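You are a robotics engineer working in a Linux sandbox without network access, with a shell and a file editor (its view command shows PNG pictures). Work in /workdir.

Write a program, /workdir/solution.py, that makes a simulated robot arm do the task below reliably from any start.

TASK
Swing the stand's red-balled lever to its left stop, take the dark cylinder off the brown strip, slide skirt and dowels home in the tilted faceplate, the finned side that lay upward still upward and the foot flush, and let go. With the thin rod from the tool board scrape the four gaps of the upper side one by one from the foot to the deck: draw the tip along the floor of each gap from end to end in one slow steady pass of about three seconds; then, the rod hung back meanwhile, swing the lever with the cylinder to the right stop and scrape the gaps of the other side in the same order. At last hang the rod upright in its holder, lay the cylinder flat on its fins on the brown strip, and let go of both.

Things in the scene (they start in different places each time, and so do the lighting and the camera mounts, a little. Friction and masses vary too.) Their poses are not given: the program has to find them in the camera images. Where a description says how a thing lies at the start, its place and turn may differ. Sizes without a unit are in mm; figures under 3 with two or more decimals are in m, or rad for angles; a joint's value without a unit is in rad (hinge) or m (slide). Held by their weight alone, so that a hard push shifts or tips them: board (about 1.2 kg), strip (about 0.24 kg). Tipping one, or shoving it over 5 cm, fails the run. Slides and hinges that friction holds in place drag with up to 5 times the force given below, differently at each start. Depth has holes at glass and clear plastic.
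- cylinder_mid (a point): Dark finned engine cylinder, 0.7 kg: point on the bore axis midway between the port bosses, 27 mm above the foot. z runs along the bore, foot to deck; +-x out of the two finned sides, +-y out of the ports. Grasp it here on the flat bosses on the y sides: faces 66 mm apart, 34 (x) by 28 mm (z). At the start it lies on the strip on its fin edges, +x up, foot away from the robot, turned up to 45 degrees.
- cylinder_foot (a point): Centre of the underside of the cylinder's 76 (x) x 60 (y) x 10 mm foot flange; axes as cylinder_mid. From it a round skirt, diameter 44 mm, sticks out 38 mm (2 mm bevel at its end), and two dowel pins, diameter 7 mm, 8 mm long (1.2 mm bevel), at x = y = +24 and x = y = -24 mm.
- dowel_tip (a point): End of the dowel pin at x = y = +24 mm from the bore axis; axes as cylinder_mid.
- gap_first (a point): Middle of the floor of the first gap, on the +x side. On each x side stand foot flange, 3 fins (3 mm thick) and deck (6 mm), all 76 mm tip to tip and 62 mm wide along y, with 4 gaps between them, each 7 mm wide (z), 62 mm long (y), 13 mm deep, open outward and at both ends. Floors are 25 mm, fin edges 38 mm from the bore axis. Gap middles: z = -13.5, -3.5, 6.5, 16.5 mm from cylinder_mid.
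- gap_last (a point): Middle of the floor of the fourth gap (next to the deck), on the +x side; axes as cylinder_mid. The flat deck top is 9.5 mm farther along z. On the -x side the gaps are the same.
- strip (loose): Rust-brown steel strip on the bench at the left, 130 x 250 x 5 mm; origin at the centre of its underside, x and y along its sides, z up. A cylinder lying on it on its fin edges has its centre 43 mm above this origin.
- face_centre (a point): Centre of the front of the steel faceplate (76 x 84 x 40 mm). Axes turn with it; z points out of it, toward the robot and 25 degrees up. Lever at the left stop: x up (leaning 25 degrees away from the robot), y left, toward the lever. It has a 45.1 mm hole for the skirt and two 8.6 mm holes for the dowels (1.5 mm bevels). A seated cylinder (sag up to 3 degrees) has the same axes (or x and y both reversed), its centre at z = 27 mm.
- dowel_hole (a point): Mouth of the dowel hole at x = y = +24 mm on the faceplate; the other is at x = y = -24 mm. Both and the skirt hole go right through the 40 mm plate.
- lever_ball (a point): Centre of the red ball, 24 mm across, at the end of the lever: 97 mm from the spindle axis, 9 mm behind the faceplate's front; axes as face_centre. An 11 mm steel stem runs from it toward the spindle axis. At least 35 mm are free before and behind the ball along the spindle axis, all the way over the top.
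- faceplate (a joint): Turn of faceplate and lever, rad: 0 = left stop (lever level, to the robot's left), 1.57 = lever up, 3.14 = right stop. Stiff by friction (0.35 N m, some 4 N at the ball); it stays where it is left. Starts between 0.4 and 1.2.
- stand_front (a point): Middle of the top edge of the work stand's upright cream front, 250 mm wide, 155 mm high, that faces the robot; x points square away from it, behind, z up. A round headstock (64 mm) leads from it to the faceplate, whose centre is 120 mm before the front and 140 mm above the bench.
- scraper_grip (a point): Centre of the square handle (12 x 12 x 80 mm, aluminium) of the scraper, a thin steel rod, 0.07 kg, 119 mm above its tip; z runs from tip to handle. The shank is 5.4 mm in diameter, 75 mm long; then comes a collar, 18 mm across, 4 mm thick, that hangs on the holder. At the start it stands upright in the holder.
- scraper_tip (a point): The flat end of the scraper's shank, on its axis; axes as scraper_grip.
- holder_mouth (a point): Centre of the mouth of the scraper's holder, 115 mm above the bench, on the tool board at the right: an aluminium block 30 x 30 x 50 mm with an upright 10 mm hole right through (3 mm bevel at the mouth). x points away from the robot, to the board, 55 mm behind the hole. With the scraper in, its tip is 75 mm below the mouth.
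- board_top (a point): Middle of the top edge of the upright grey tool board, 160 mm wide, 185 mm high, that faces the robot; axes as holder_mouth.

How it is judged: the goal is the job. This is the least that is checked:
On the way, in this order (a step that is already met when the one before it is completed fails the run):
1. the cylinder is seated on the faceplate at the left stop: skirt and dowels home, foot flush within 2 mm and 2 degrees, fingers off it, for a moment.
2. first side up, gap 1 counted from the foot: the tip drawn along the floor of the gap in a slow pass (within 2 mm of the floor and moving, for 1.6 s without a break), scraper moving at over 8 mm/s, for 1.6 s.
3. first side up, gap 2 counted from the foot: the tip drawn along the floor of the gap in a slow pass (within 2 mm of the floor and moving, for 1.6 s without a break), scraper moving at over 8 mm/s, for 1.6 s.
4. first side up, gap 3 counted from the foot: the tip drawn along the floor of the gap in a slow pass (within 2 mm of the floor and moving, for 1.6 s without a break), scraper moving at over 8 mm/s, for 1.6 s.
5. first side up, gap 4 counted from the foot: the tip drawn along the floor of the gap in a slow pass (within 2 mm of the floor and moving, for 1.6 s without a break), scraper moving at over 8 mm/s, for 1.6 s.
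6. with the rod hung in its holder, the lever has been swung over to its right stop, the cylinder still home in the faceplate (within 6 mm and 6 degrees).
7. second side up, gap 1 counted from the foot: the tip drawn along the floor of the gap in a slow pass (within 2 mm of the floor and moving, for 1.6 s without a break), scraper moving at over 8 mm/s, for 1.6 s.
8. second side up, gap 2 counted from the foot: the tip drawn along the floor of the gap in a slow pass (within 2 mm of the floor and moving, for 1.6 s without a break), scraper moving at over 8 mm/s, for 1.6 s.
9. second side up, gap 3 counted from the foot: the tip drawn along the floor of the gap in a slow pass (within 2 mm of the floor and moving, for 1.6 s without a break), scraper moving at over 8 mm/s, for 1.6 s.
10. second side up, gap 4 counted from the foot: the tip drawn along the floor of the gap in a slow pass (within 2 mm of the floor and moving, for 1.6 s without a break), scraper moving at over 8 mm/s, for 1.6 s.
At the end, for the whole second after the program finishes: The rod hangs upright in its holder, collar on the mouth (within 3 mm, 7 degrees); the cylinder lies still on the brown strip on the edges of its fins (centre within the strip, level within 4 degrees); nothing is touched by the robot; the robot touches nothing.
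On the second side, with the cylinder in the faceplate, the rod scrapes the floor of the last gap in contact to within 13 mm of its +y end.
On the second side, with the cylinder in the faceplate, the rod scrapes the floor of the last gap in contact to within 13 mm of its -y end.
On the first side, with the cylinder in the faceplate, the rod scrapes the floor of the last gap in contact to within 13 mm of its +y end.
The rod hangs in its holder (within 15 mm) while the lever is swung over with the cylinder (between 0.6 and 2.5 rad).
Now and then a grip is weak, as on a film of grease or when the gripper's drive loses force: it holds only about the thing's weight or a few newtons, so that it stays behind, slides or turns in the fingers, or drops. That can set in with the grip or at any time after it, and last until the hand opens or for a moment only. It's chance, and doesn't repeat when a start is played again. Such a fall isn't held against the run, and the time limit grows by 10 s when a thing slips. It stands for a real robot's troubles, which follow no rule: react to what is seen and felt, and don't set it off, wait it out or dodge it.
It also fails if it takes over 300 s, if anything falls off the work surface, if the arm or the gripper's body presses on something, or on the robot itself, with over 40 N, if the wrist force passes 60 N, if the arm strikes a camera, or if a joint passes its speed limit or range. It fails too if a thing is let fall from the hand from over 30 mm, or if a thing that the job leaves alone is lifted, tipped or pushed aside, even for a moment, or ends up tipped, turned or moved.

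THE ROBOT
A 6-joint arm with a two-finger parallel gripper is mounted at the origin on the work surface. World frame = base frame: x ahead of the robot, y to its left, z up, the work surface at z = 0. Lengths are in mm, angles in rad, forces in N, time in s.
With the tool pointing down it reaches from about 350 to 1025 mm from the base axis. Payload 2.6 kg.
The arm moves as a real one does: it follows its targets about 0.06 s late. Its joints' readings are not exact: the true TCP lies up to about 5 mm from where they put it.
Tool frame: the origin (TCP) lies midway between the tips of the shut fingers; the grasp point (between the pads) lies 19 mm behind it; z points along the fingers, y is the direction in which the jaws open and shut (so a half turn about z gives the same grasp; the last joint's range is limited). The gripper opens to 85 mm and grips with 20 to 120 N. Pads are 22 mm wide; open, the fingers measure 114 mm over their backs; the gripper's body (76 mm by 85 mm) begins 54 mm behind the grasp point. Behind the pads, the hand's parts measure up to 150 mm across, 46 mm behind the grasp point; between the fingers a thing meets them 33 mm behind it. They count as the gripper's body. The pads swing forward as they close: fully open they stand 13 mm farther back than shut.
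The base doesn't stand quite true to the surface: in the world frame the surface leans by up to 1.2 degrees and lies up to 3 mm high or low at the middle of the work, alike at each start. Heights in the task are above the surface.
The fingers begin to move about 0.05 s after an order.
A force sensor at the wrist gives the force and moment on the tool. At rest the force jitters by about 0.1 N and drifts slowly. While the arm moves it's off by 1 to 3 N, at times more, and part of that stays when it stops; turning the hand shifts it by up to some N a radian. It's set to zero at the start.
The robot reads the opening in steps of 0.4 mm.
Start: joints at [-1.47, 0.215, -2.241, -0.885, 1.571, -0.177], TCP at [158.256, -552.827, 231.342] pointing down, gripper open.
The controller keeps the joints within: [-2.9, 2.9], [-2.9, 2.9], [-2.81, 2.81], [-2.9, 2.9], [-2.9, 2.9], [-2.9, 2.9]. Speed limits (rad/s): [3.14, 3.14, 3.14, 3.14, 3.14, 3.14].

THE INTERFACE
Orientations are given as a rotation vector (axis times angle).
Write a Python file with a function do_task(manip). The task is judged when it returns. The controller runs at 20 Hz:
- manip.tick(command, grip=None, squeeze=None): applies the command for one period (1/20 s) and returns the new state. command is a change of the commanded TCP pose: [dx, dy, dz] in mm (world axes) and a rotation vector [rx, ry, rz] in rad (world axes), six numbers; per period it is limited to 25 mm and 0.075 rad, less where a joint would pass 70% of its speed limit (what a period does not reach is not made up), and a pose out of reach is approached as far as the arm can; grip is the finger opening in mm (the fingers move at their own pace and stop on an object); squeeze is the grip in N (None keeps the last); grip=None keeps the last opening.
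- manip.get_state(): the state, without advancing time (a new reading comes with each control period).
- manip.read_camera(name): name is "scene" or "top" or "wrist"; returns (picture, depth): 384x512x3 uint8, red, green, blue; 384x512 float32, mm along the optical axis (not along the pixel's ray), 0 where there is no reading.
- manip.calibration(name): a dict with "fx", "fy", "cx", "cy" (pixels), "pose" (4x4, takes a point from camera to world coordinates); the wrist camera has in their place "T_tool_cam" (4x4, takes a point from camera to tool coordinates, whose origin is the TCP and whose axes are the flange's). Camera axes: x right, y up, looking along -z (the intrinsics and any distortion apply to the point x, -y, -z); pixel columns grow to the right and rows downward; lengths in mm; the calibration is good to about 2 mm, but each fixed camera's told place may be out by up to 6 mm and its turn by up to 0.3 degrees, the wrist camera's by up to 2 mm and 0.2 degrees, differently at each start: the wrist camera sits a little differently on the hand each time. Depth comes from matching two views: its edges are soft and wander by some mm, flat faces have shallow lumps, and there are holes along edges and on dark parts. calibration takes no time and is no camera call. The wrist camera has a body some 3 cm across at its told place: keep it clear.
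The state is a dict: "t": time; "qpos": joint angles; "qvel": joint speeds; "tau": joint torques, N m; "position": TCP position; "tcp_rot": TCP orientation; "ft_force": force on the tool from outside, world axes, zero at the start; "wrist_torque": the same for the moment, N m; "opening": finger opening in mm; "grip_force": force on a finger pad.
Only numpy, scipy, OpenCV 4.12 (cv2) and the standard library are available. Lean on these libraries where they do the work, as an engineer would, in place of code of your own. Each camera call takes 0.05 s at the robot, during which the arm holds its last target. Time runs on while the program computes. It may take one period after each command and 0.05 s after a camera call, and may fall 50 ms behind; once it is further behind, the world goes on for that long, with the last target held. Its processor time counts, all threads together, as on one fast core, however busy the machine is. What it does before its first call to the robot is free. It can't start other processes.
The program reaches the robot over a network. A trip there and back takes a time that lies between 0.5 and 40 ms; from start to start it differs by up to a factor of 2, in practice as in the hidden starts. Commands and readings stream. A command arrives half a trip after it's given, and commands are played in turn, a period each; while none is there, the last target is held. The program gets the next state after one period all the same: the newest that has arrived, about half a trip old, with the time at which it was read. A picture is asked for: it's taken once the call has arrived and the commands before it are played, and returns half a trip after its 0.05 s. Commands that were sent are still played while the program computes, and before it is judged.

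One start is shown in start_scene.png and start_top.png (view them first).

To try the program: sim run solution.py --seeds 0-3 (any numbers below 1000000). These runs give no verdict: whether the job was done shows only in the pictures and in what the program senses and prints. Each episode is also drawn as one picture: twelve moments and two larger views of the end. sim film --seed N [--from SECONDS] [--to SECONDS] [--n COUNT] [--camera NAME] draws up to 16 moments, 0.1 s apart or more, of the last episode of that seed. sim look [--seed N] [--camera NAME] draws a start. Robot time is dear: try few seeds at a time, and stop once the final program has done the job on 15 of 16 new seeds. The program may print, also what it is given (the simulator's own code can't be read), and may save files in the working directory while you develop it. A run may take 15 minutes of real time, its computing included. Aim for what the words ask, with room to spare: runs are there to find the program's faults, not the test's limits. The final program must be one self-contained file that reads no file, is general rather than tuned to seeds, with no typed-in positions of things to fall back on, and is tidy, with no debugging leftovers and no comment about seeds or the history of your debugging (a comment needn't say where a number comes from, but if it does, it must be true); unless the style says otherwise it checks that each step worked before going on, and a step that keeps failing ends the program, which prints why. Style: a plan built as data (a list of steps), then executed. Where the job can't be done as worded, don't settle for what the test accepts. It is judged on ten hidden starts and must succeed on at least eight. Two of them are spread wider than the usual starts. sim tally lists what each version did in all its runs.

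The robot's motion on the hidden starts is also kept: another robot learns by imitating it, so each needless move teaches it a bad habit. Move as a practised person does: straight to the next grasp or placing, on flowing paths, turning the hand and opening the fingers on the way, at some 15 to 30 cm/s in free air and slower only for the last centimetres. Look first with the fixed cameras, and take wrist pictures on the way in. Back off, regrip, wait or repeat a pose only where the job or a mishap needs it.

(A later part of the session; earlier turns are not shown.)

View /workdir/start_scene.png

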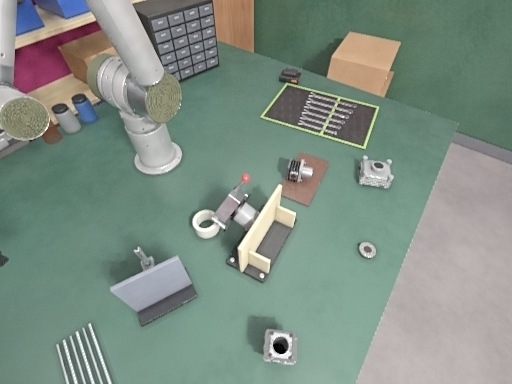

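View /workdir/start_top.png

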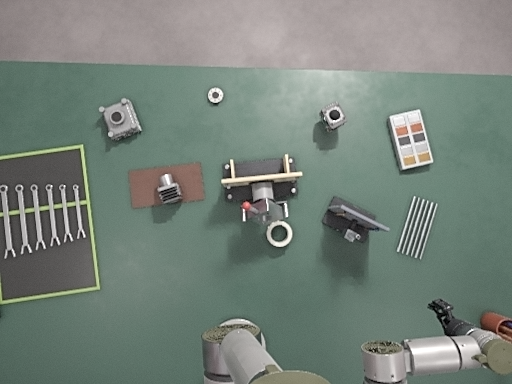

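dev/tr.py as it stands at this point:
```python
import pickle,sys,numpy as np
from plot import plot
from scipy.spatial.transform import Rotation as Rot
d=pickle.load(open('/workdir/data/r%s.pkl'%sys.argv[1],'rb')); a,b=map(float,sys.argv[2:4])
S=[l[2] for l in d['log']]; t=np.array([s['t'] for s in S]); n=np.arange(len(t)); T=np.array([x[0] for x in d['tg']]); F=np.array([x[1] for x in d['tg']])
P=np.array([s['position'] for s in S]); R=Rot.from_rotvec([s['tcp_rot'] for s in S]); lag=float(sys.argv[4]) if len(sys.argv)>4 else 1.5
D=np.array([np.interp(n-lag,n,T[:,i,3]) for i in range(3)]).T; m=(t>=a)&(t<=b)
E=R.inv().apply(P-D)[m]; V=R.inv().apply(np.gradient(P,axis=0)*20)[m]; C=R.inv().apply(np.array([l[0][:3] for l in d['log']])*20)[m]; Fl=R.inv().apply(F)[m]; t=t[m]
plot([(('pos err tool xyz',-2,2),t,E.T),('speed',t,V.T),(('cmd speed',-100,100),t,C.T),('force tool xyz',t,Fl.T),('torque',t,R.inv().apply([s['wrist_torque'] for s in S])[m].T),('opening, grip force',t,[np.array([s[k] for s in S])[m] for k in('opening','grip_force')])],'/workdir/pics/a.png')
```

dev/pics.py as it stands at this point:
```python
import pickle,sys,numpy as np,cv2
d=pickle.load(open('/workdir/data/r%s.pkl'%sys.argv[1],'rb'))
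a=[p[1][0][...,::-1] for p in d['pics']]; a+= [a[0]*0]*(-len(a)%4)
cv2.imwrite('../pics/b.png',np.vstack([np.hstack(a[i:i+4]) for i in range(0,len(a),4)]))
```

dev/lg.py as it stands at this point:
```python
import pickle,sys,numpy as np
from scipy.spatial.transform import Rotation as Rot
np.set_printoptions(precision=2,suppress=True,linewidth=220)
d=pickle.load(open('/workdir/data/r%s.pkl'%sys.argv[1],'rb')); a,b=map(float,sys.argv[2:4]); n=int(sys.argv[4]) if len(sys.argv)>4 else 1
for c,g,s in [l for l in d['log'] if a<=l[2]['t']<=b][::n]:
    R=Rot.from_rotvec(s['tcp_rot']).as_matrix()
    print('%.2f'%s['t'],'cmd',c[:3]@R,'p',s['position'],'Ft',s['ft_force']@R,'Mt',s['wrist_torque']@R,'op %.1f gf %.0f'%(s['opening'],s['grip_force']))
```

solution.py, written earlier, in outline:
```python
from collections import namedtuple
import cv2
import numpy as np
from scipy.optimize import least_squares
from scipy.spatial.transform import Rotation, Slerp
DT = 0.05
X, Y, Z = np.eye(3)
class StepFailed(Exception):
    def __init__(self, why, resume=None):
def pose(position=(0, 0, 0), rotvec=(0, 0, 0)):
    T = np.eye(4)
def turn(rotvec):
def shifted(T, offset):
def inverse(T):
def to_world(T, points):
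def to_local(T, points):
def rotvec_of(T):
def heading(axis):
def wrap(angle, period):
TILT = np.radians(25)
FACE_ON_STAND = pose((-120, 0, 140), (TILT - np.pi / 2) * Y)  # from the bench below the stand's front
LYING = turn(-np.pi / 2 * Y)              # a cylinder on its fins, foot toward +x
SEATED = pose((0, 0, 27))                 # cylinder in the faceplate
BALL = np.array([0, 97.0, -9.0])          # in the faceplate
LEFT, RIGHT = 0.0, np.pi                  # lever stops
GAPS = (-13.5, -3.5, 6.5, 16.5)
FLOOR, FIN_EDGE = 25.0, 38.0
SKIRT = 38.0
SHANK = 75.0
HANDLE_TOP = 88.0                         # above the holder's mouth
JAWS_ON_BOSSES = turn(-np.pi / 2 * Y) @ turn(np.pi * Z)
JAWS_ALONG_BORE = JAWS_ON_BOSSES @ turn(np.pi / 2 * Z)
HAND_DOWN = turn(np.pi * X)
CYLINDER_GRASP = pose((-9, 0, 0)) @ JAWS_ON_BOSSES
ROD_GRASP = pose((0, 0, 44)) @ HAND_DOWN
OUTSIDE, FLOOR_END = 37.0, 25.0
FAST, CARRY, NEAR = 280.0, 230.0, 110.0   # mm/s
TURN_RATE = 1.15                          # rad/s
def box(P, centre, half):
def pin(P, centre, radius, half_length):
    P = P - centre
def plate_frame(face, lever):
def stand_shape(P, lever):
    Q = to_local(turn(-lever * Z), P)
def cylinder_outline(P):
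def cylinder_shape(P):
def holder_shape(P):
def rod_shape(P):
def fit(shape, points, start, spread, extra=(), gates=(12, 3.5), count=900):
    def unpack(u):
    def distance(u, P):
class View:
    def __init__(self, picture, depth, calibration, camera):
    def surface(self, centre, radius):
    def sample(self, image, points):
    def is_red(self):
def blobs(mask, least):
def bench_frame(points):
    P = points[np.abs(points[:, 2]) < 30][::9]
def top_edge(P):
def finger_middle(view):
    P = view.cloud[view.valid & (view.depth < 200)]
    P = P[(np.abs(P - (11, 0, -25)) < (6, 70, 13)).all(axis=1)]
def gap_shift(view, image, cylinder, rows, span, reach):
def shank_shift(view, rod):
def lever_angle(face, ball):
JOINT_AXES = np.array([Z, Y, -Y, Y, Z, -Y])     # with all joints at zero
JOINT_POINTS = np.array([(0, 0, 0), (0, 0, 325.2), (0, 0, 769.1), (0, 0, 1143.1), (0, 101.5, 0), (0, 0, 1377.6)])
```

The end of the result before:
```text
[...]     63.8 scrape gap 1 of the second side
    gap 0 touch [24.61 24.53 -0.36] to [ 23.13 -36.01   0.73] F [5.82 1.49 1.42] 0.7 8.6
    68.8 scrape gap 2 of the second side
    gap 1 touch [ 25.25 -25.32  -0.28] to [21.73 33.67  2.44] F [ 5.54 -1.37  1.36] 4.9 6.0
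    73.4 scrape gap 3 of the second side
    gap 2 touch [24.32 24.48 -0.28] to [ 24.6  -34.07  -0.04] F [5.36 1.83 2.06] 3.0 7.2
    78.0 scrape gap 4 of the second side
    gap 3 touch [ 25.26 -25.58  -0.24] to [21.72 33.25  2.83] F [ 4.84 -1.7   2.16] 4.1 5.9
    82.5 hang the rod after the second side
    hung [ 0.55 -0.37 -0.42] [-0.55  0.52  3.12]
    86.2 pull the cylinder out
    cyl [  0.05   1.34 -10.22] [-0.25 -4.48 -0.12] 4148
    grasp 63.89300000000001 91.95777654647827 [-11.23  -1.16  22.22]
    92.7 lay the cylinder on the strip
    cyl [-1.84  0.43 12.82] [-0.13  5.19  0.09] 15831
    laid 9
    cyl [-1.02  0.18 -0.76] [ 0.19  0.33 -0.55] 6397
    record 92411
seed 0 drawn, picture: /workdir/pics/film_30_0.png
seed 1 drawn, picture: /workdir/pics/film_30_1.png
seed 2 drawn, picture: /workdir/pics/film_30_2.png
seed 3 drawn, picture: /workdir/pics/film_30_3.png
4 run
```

```bash
cd /workdir/dev; python3 tr.py 40664 10 19; cp ../pics/a.png ../pics/c.png; python3 pics.py 40664;  python3 tr.py 92411 14 48; python3 lg.py 92411 15.5 18.5 3
```

View /workdir/pics/c.png

View /workdir/pics/b.png

View /workdir/pics/a.png

```text
15.53 cmd [ 0.62 -0.    0.39] p [477.95 -43.28 162.99] Ft [-5.68  0.27  8.94] Mt [ 0.   -1.09  0.12] op 63.5 gf 122
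15.68 cmd [ 0.04 -0.01  0.02] p [477.87 -43.5  162.53] Ft [-18.15  -0.47   3.11] Mt [ 0.07 -3.56  0.16] op 63.5 gf 122
15.82 cmd [0.19 0.   0.  ] p [477.94 -43.29 162.93] Ft [-5.98  0.66  8.97] Mt [-0.01 -1.16  0.12] op 63.5 gf 122
15.97 cmd [-0.21 -0.06  0.05] p [477.92 -43.52 162.56] Ft [-19.82  -0.     2.8 ] Mt [ 0.11 -3.92  0.17] op 63.5 gf 123
16.12 cmd [0.53 0.16 0.08] p [477.97 -43.26 162.99] Ft [-6.35  0.53  9.22] Mt [ 0.01 -1.18  0.12] op 63.5 gf 122
16.27 cmd [-0.03 -0.03  0.06] p [477.89 -43.48 162.57] Ft [-18.94  -0.21   3.19] Mt [ 0.08 -3.64  0.17] op 63.5 gf 123
16.43 cmd [ 0.01  0.09 -0.03] p [477.95 -43.23 162.97] Ft [-6.75  0.58  9.35] Mt [-0.01 -1.13  0.13] op 63.5 gf 122
16.57 cmd [-0.07 -0.08  0.08] p [477.98 -43.49 162.68] Ft [-19.58  -0.44   3.18] Mt [ 0.12 -3.78  0.16] op 63.5 gf 123
16.73 cmd [ 0.42  0.19 -0.09] p [478.   -43.25 163.06] Ft [-6.43  0.52  9.12] Mt [-0.01 -1.15  0.13] op 63.5 gf 122
16.88 cmd [ 0.08 -0.08 -0.05] p [477.98 -43.51 162.71] Ft [-19.47  -0.85   3.76] Mt [ 0.13 -3.78  0.16] op 63.5 gf 123
17.02 cmd [ 0.07  0.14 -0.09] p [477.98 -43.25 163.06] Ft [-5.59  0.23  8.99] Mt [-0.01 -0.99  0.12] op 63.5 gf 122
17.18 cmd [-0.09 -0.04  0.11] p [478.02 -43.52 162.75] Ft [-20.12  -1.04   3.  ] Mt [ 0.13 -3.99  0.16] op 63.5 gf 123
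17.32 cmd [ 0.22  0.21 -0.23] p [478.03 -43.23 163.1 ] Ft [-6.17  0.34  9.01] Mt [-0.   -1.18  0.12] op 63.5 gf 122
17.48 cmd [-0.23 -0.01 -0.18] p [478.04 -43.49 162.79] Ft [-19.95  -0.44   3.08] Mt [ 0.12 -3.91  0.17] op 63.5 gf 123
17.62 cmd [ 0.24  0.2  -0.24] p [478.06 -43.23 163.15] Ft [-6.75  0.36  9.37] Mt [-0.   -1.24  0.12] op 63.5 gf 122
17.77 cmd [-0.21 -0.16  0.22] p [478.06 -43.5  162.84] Ft [-19.7   -0.78   2.86] Mt [ 0.14 -3.91  0.15] op 63.5 gf 123
17.93 cmd [ 0.28  0.18 -0.21] p [478.08 -43.23 163.22] Ft [-6.28 -0.13  8.88] Mt [ 0.   -1.23  0.12] op 63.5 gf 122
18.07 cmd [-0.15 -0.07  0.16] p [478.1  -43.49 162.9 ] Ft [-20.09  -0.46   2.95] Mt [ 0.1  -3.9   0.17] op 63.5 gf 123
18.23 cmd [ 0.2   0.13 -0.05] p [478.13 -43.25 163.26] Ft [-6.71  0.51  8.65] Mt [-0.02 -1.33  0.13] op 63.5 gf 122
18.38 cmd [-0.41 -0.14 -0.02] p [478.15 -43.5  162.98] Ft [-20.37  -0.63   2.57] Mt [ 0.14 -4.01  0.16] op 63.5 gf 123
```

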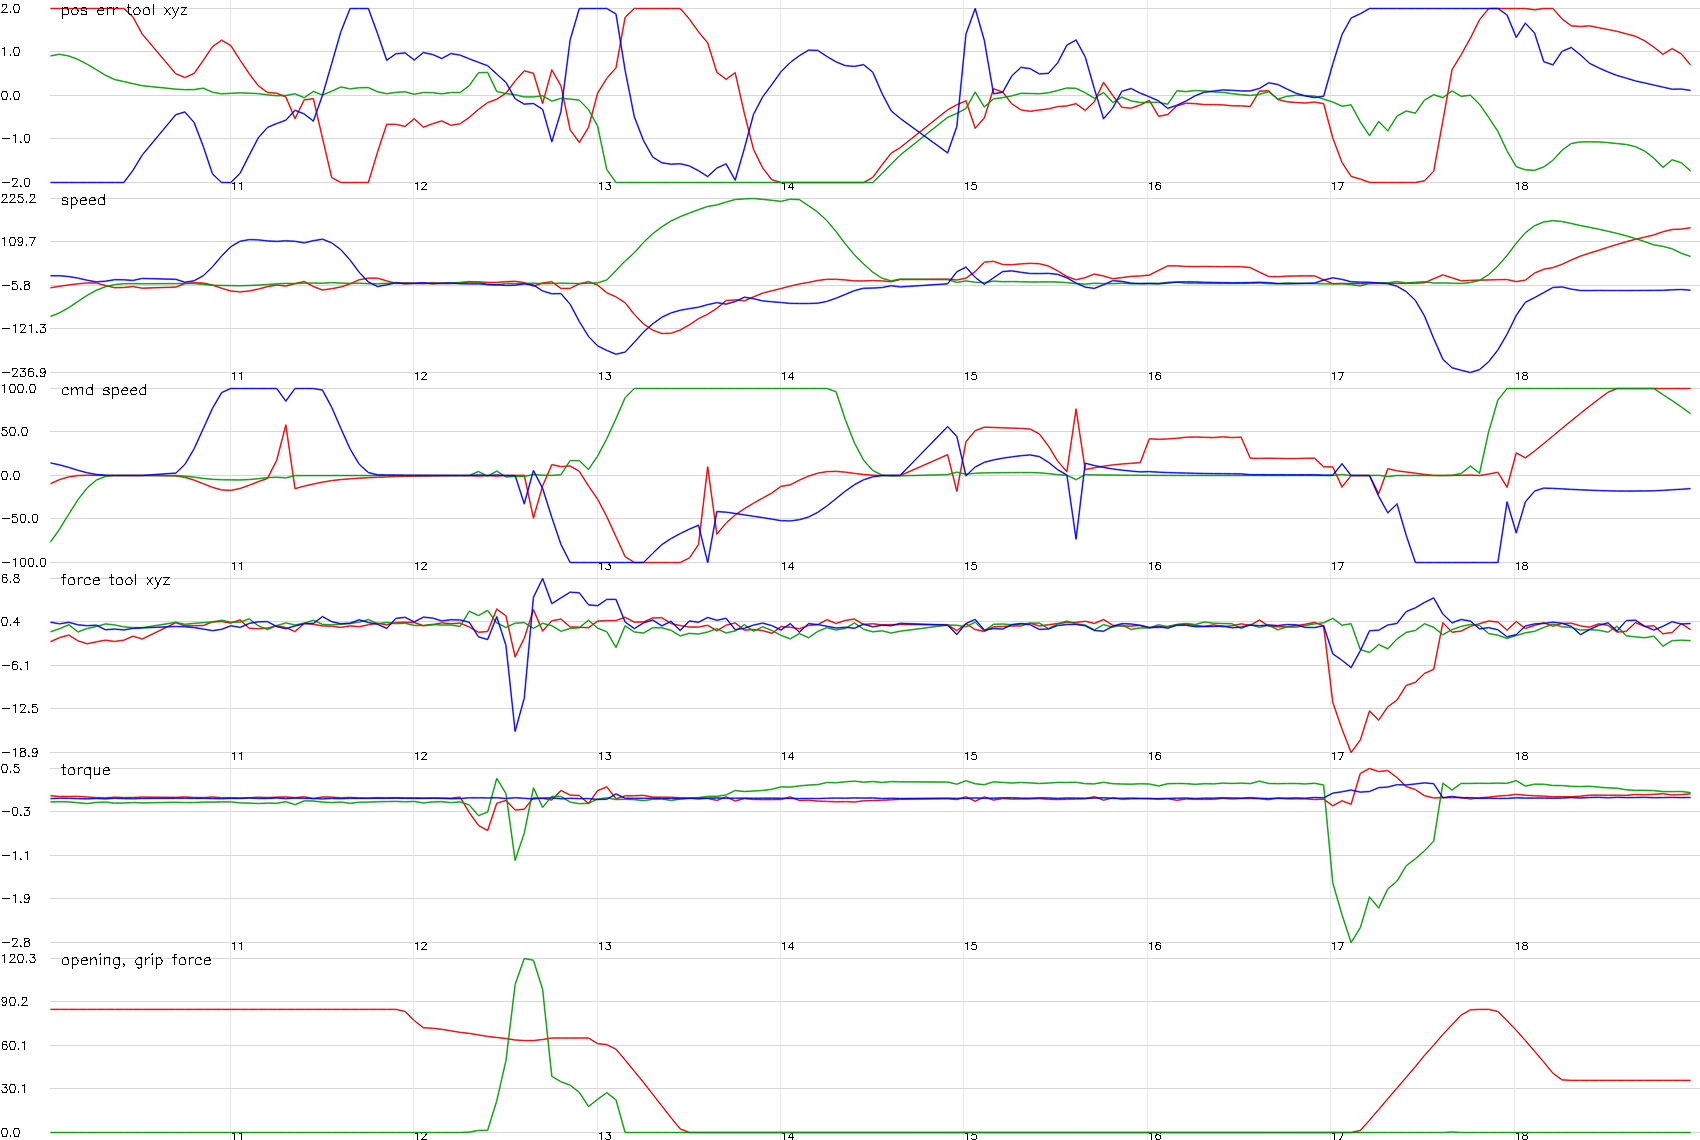

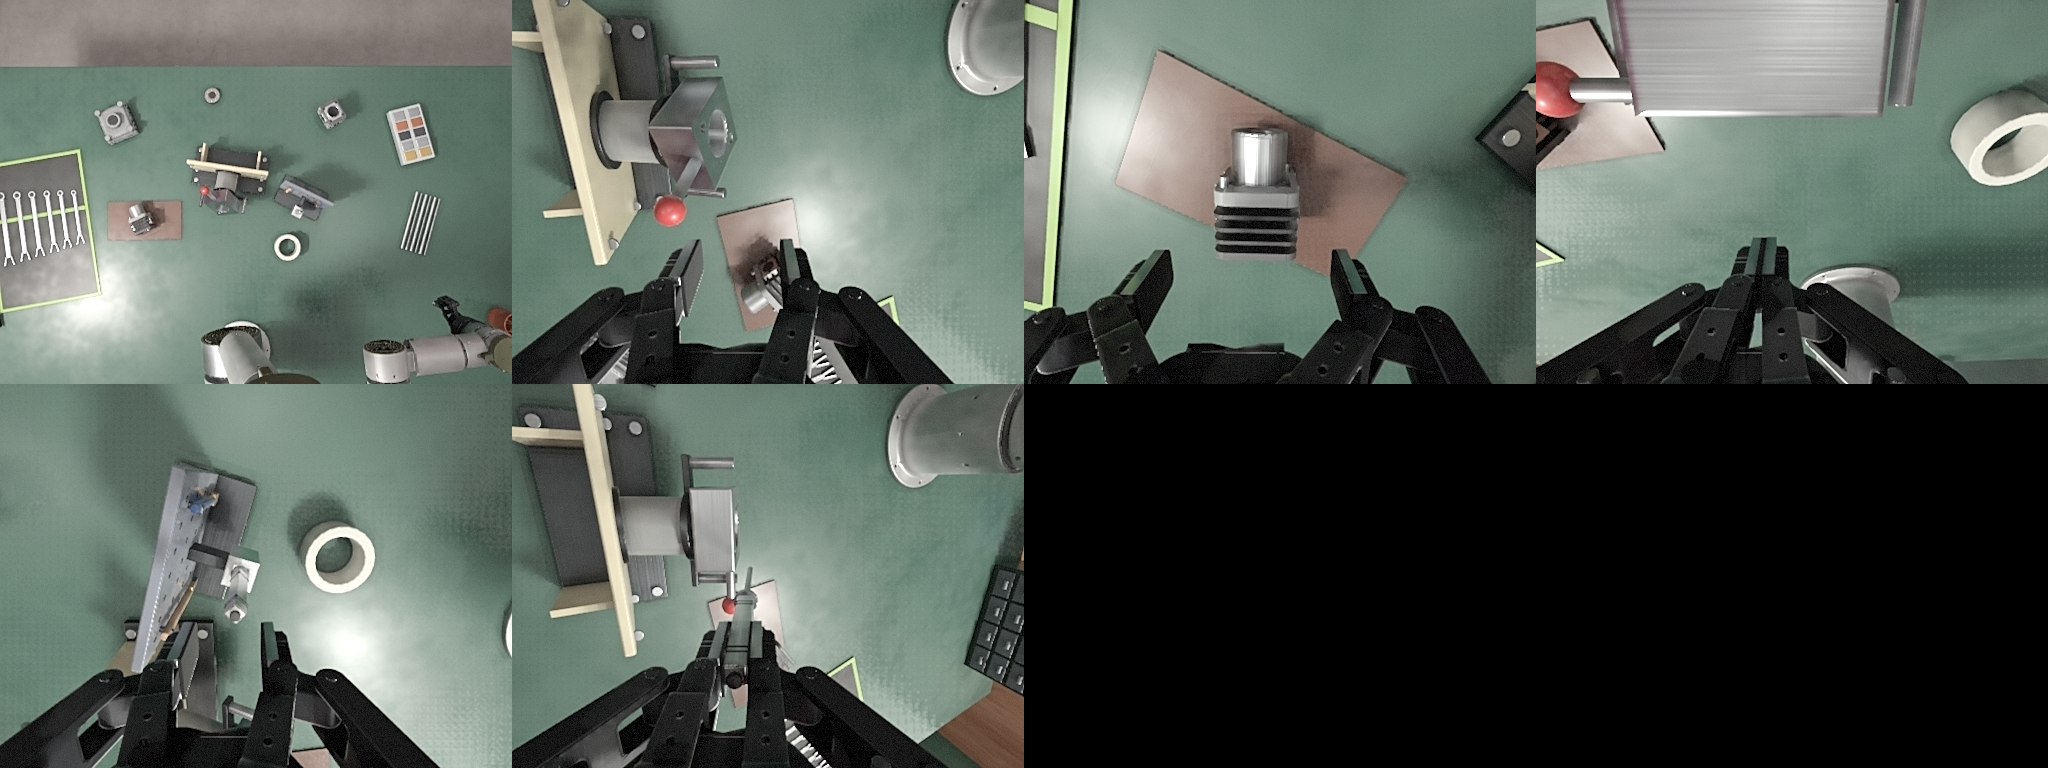

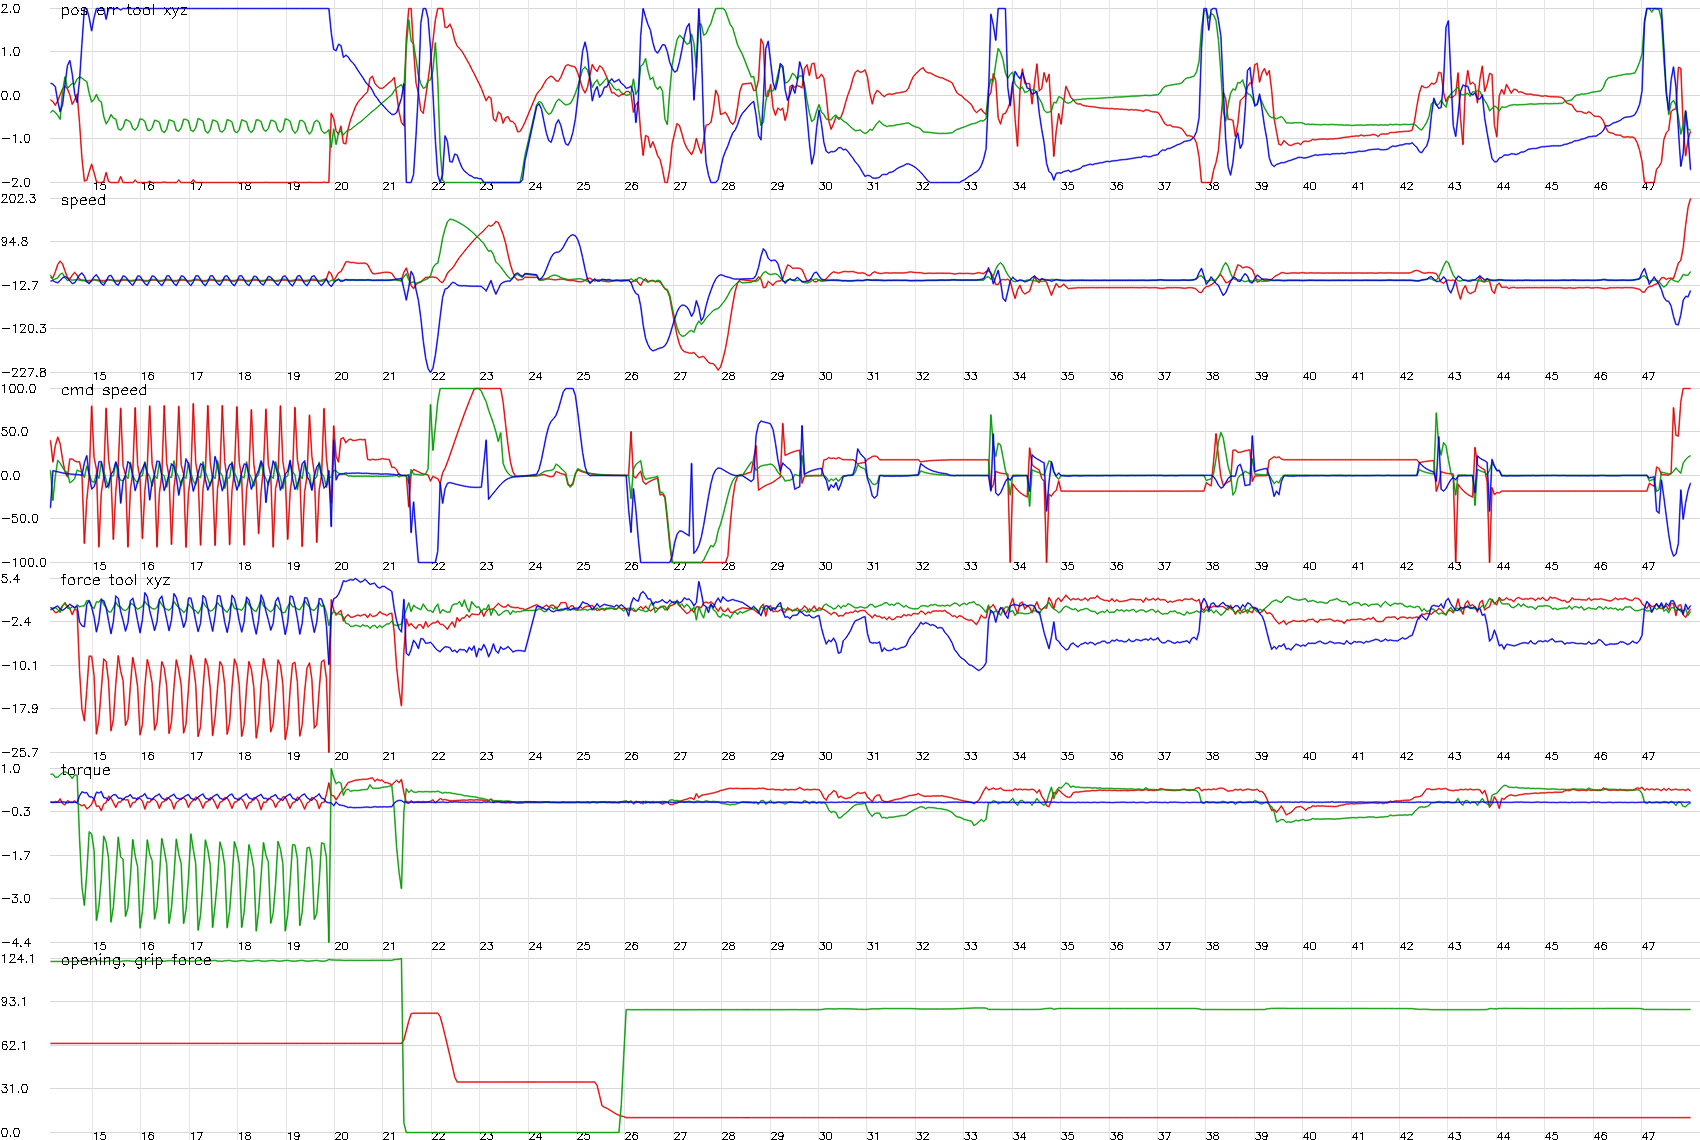

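```bash
cd /workdir/dev; cat > t2.py <<'E'
import sys,pickle; sys.path.insert(0,'/workdir')
from solution import *
np.set_printoptions(precision=2,suppress=True,linewidth=220); o=[]
for key in sys.argv[1:]:
  r=pickle.load(open('../data/r%s.pkl'%key,'rb'))
  n,(p,d),c,s=r['pics'][1]; M=shifted(c['T_tool_cam'],-finger_middle(View(p,d,c,c['T_tool_cam']))*Y)
  n,(p,d),c,s=r['pics'][3]; H=pose(s['position'],s['tcp_rot']); v=View(p,d,c,H@M); F=r['snap'][3]['face']
  j=Job.__new__(Job); j.__dict__.update(r['snap'][2]); C=j.see_cylinder(v,H@j.held,(4, 1, 4, 0.005, 0.1, 0.005))
  Q=to_local(F,v.cloud[v.valid]); T=Q[(abs(Q-(38,0,-12))<(3,55,10)).all(1)]; T2=Q[(abs(Q-(38,0,-12))<(3,30,30)).all(1)]
  print(key,'plate y',np.percentile(T[:,1],[.5,99.5]),np.percentile(T[:,1],[.5,99.5]).mean().round(2),'x',T[:,0].mean().round(2),'front',np.percentile(T2[:,2],99).round(2))
  Q=to_local(C,v.cloud[v.valid]); S=Q[(abs(Q-(15,0,-52))<(12,26,9)).all(1)]
  print('   skirt',np.percentile(S[:,1],[1,99]),least_squares(lambda x:np.hypot(*(S[:,:2]-x[:2]).T)-22,[0,0.],loss='soft_l1').x, 'flange top',np.median(Q[(abs(Q-(38,0,-22))<(3,22,3)).all(1),0]), np.degrees(rotvec_of(inverse(F)@C)))
  g=cv2.resize(p[...,::-1],None,fx=2,fy=2,interpolation=cv2.INTER_CUBIC); a=np.linspace(0,6.28,60)
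  pts=np.r_[to_world(F,[(38,u,w) for u in(-42,42) for w in np.linspace(-40,0,15)]+[(38,u,0) for u in np.linspace(-42,42,25)]+[(0,97,-9)]),to_world(C,np.c_[22*np.cos(a),22*np.sin(a),0*a-63]),to_world(C,[(38,u,w) for u in np.linspace(-30,30,13) for w in (-27,-17)])]
  q=to_local(v.camera,pts)
  for u in v.centre+v.focal*q[:,:2]/-q[:,2:]: cv2.circle(g,tuple(int(round(z*2+.5)) for z in u),1,(0,255,255),-1)
  o.append(g[:600,:820])
cv2.imwrite('../pics/a.png',np.hstack(o[:3]))
E
python3 t2.py 62672 80007 92411
```

View /workdir/pics/a.png

```text
cyl [-0.13  0.42  0.5 ] [-0.04  0.81  0.07] 18832
62672 plate y [-41.01  41.68] 0.34 x 38.01 front 0.09
   skirt [-20.4   18.62] [ 0.04 -0.01] flange top 38.143543555903086 [0.01 0.73 0.05]
cyl [ 0.49  0.15 -0.4 ] [-0.17  0.5   0.05] 19091
80007 plate y [-41.13  41.63] 0.25 x 37.97 front 0.03
   skirt [-20.61  19.02] [ 0.04 -0.08] flange top 38.2351820591276 [-0.11  0.35  0.03]
cyl [ 0.46  0.21 -0.58] [-0.11  0.69 -0.  ] 18880
92411 plate y [-40.28  42.35] 1.03 x 38.01 front -0.38
   skirt [-20.51  18.71] [ 0.02 -0.05] flange top 38.15320758198663 [-0.08  0.67 -0.04]
```

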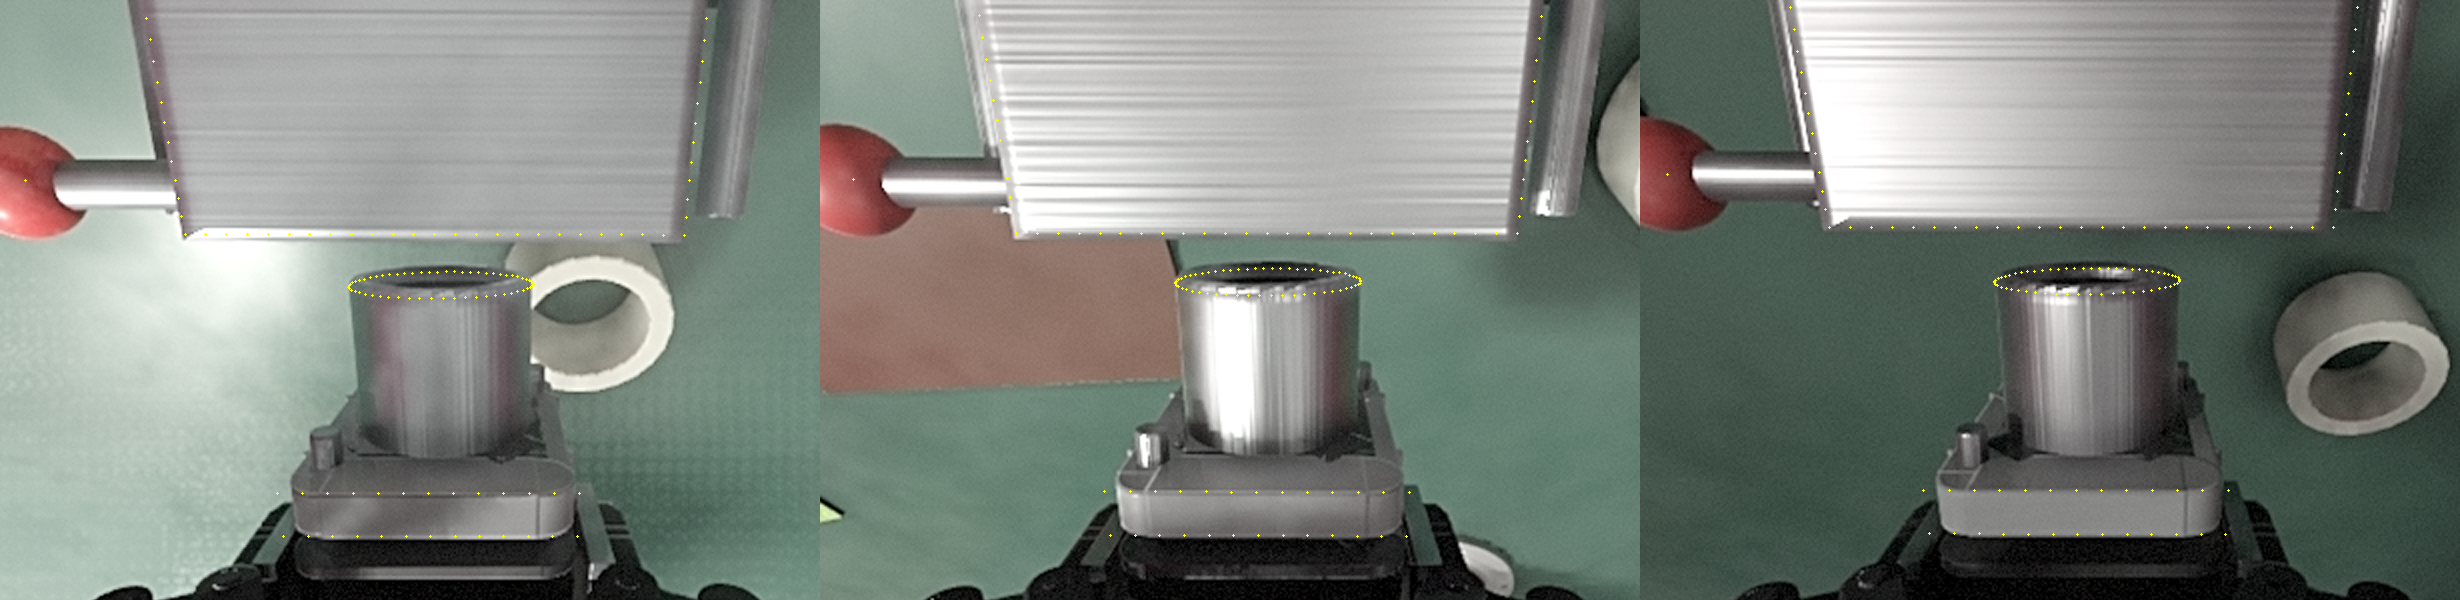

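```bash
cd /workdir/dev; cat > t3.py <<'E'
import sys,pickle; sys.path.insert(0,'/workdir')
from solution import *
np.set_printoptions(precision=2,suppress=True,linewidth=220); o=[]
for key in sys.argv[1:]:
  r=pickle.load(open('../data/r%s.pkl'%key,'rb'))
  n,(p,d),c,s=r['pics'][1]; M=shifted(c['T_tool_cam'],-finger_middle(View(p,d,c,c['T_tool_cam']))*Y)
  n,(p,d),c,s=r['pics'][4]; H=pose(s['position'],s['tcp_rot']); v=View(p,d,c,H@M); F=r['snap'][4]['holder']
  Q=to_local(F,v.cloud[v.valid]); T=Q[(abs(Q)<(24,24,2)).all(1)]; B=Q[(abs(Q-(60,0,70))<(20,100,2)).all(1)]; Fr=Q[(abs(Q-(55,0,25))<(9,30,35)).all(1)]
  print(key,'block',np.percentile(T[:,:2],[1,99],axis=0).T.ravel(),'board top',np.percentile(B[:,:2],[1,99],axis=0).T.ravel(),np.polyfit(B[:,1],B[:,0],1)*[57,1],'front',np.median(Fr[:,0]))
  g=cv2.resize(p[...,::-1],None,fx=3,fy=3,interpolation=cv2.INTER_CUBIC); l=np.linspace(-1,1,11)
  pts=to_world(F,[(15*a,15*b,0) for a in (-1,1) for b in l]+[(15*b,15*a,0) for a in (-1,1) for b in l]+[(x,80*b,70) for x in (55,67) for b in l]+[(0,0,88)])
  q=to_local(v.camera,pts)
  for u in v.centre+v.focal*q[:,:2]/-q[:,2:]: cv2.circle(g,tuple(int(round(z*3+1)) for z in u),2,(0,255,255),-1)
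  o.append(g[150:850,300:900])
  S=[l[2] for l in r['log'] if 30<l[2]['t']<43]
  if S:
    R=Rotation.from_rotvec([s['tcp_rot'] for s in S]); Ft=R.inv().apply([s['ft_force'] for s in S]); Mt=R.inv().apply([s['wrist_torque'] for s in S])
    print('  lever arm to tip',np.linalg.lstsq(np.c_[Ft[:,0],Ft[:,2],Ft[:,0]*0+1],Mt[:,1],rcond=None)[0]*1000)
  S=[l[2] for l in r['log'] if 4.5<l[2]['t']<7.0 and l[2]['grip_force']>30]
  R=Rotation.from_rotvec([s['tcp_rot'] for s in S]); Ft=R.inv().apply([s['ft_force'] for s in S]); Mt=R.inv().apply([s['wrist_torque'] for s in S])
  print('  lever arm to ball',np.linalg.lstsq(np.c_[Ft[:,1],Ft[:,2],Ft[:,0]*0+1],Mt[:,0],rcond=None)[0]*1000)
cv2.imwrite('../pics/a.png',np.hstack(o[:3]))
E
python3 t3.py 62672 80007 92411 40664
```

View /workdir/pics/a.png

```text
62672 block [-12.04  16.73 -14.78  13.45] board top [ 53.51  68.93 -80.34  72.54] [ 3.67 61.55] front 55.94449252619516
  lever arm to tip [287.13  -2.44  31.67]
  lever arm to ball [-201.03   -1.46  215.54]
80007 block [ -9.48  18.66 -15.59  12.55] board top [ 58.76  68.87 -79.07  72.99] [ 0.96 63.88] front 59.554995854179495
  lever arm to tip [271.21  -7.25 -98.01]
  lever arm to ball [-202.06    0.33  262.36]
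92411 block [ -9.1   18.96 -15.4   12.69] board top [ 59.3   68.42 -78.62  73.96] [ 0.6  63.97] front 59.260254600255635
  lever arm to tip [285.79   2.36 -44.54]
  lever arm to ball [-209.3    -8.05  225.83]
40664 block [ -9.46  18.62 -15.18  12.95] board top [ 58.27  68.82 -79.22  72.54] [ 1.19 63.84] front 59.45393765877644
  lever arm to ball [-198.65   -0.36  258.78]
```

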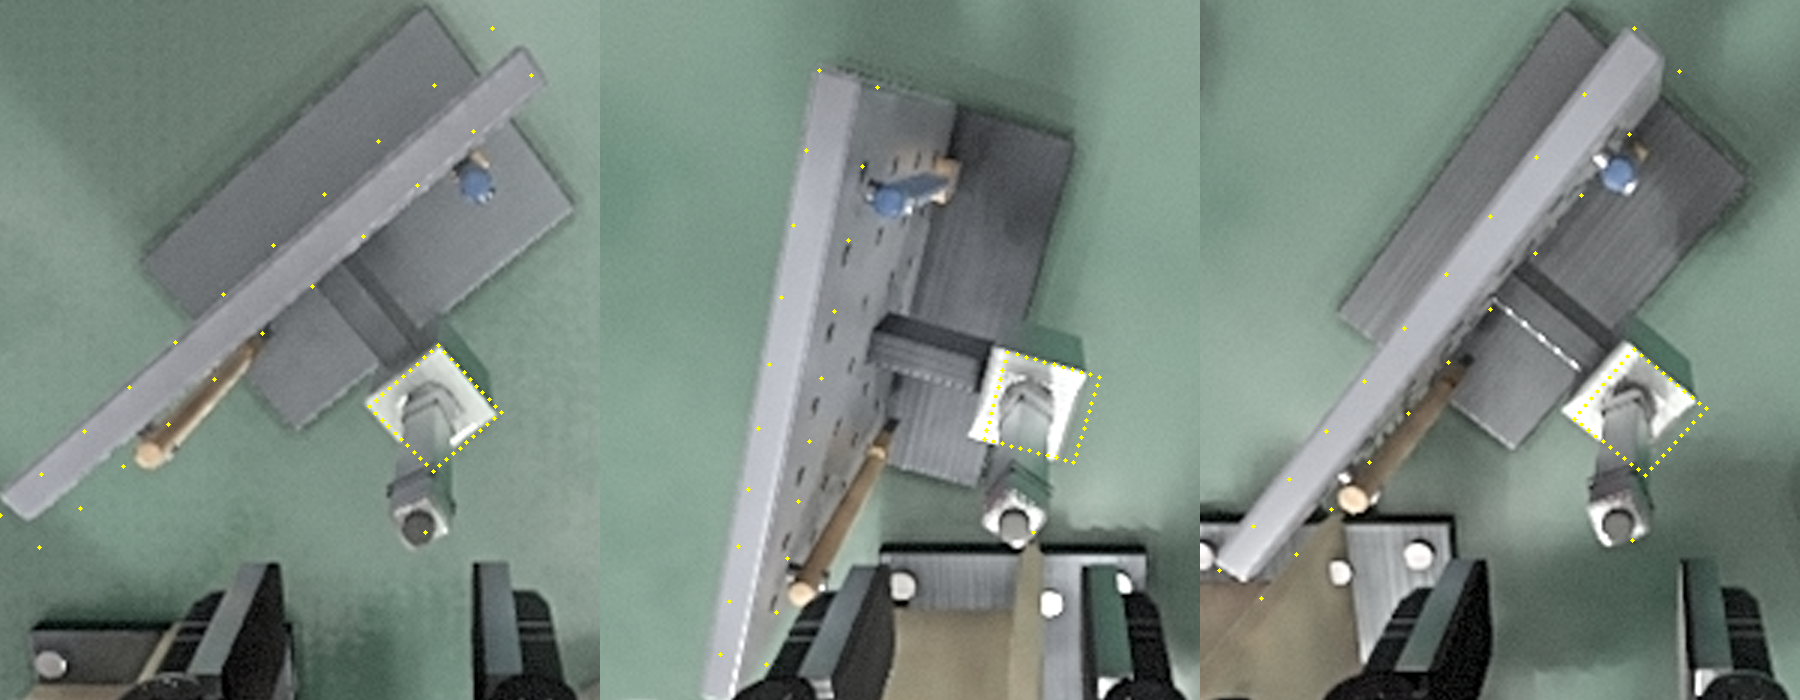

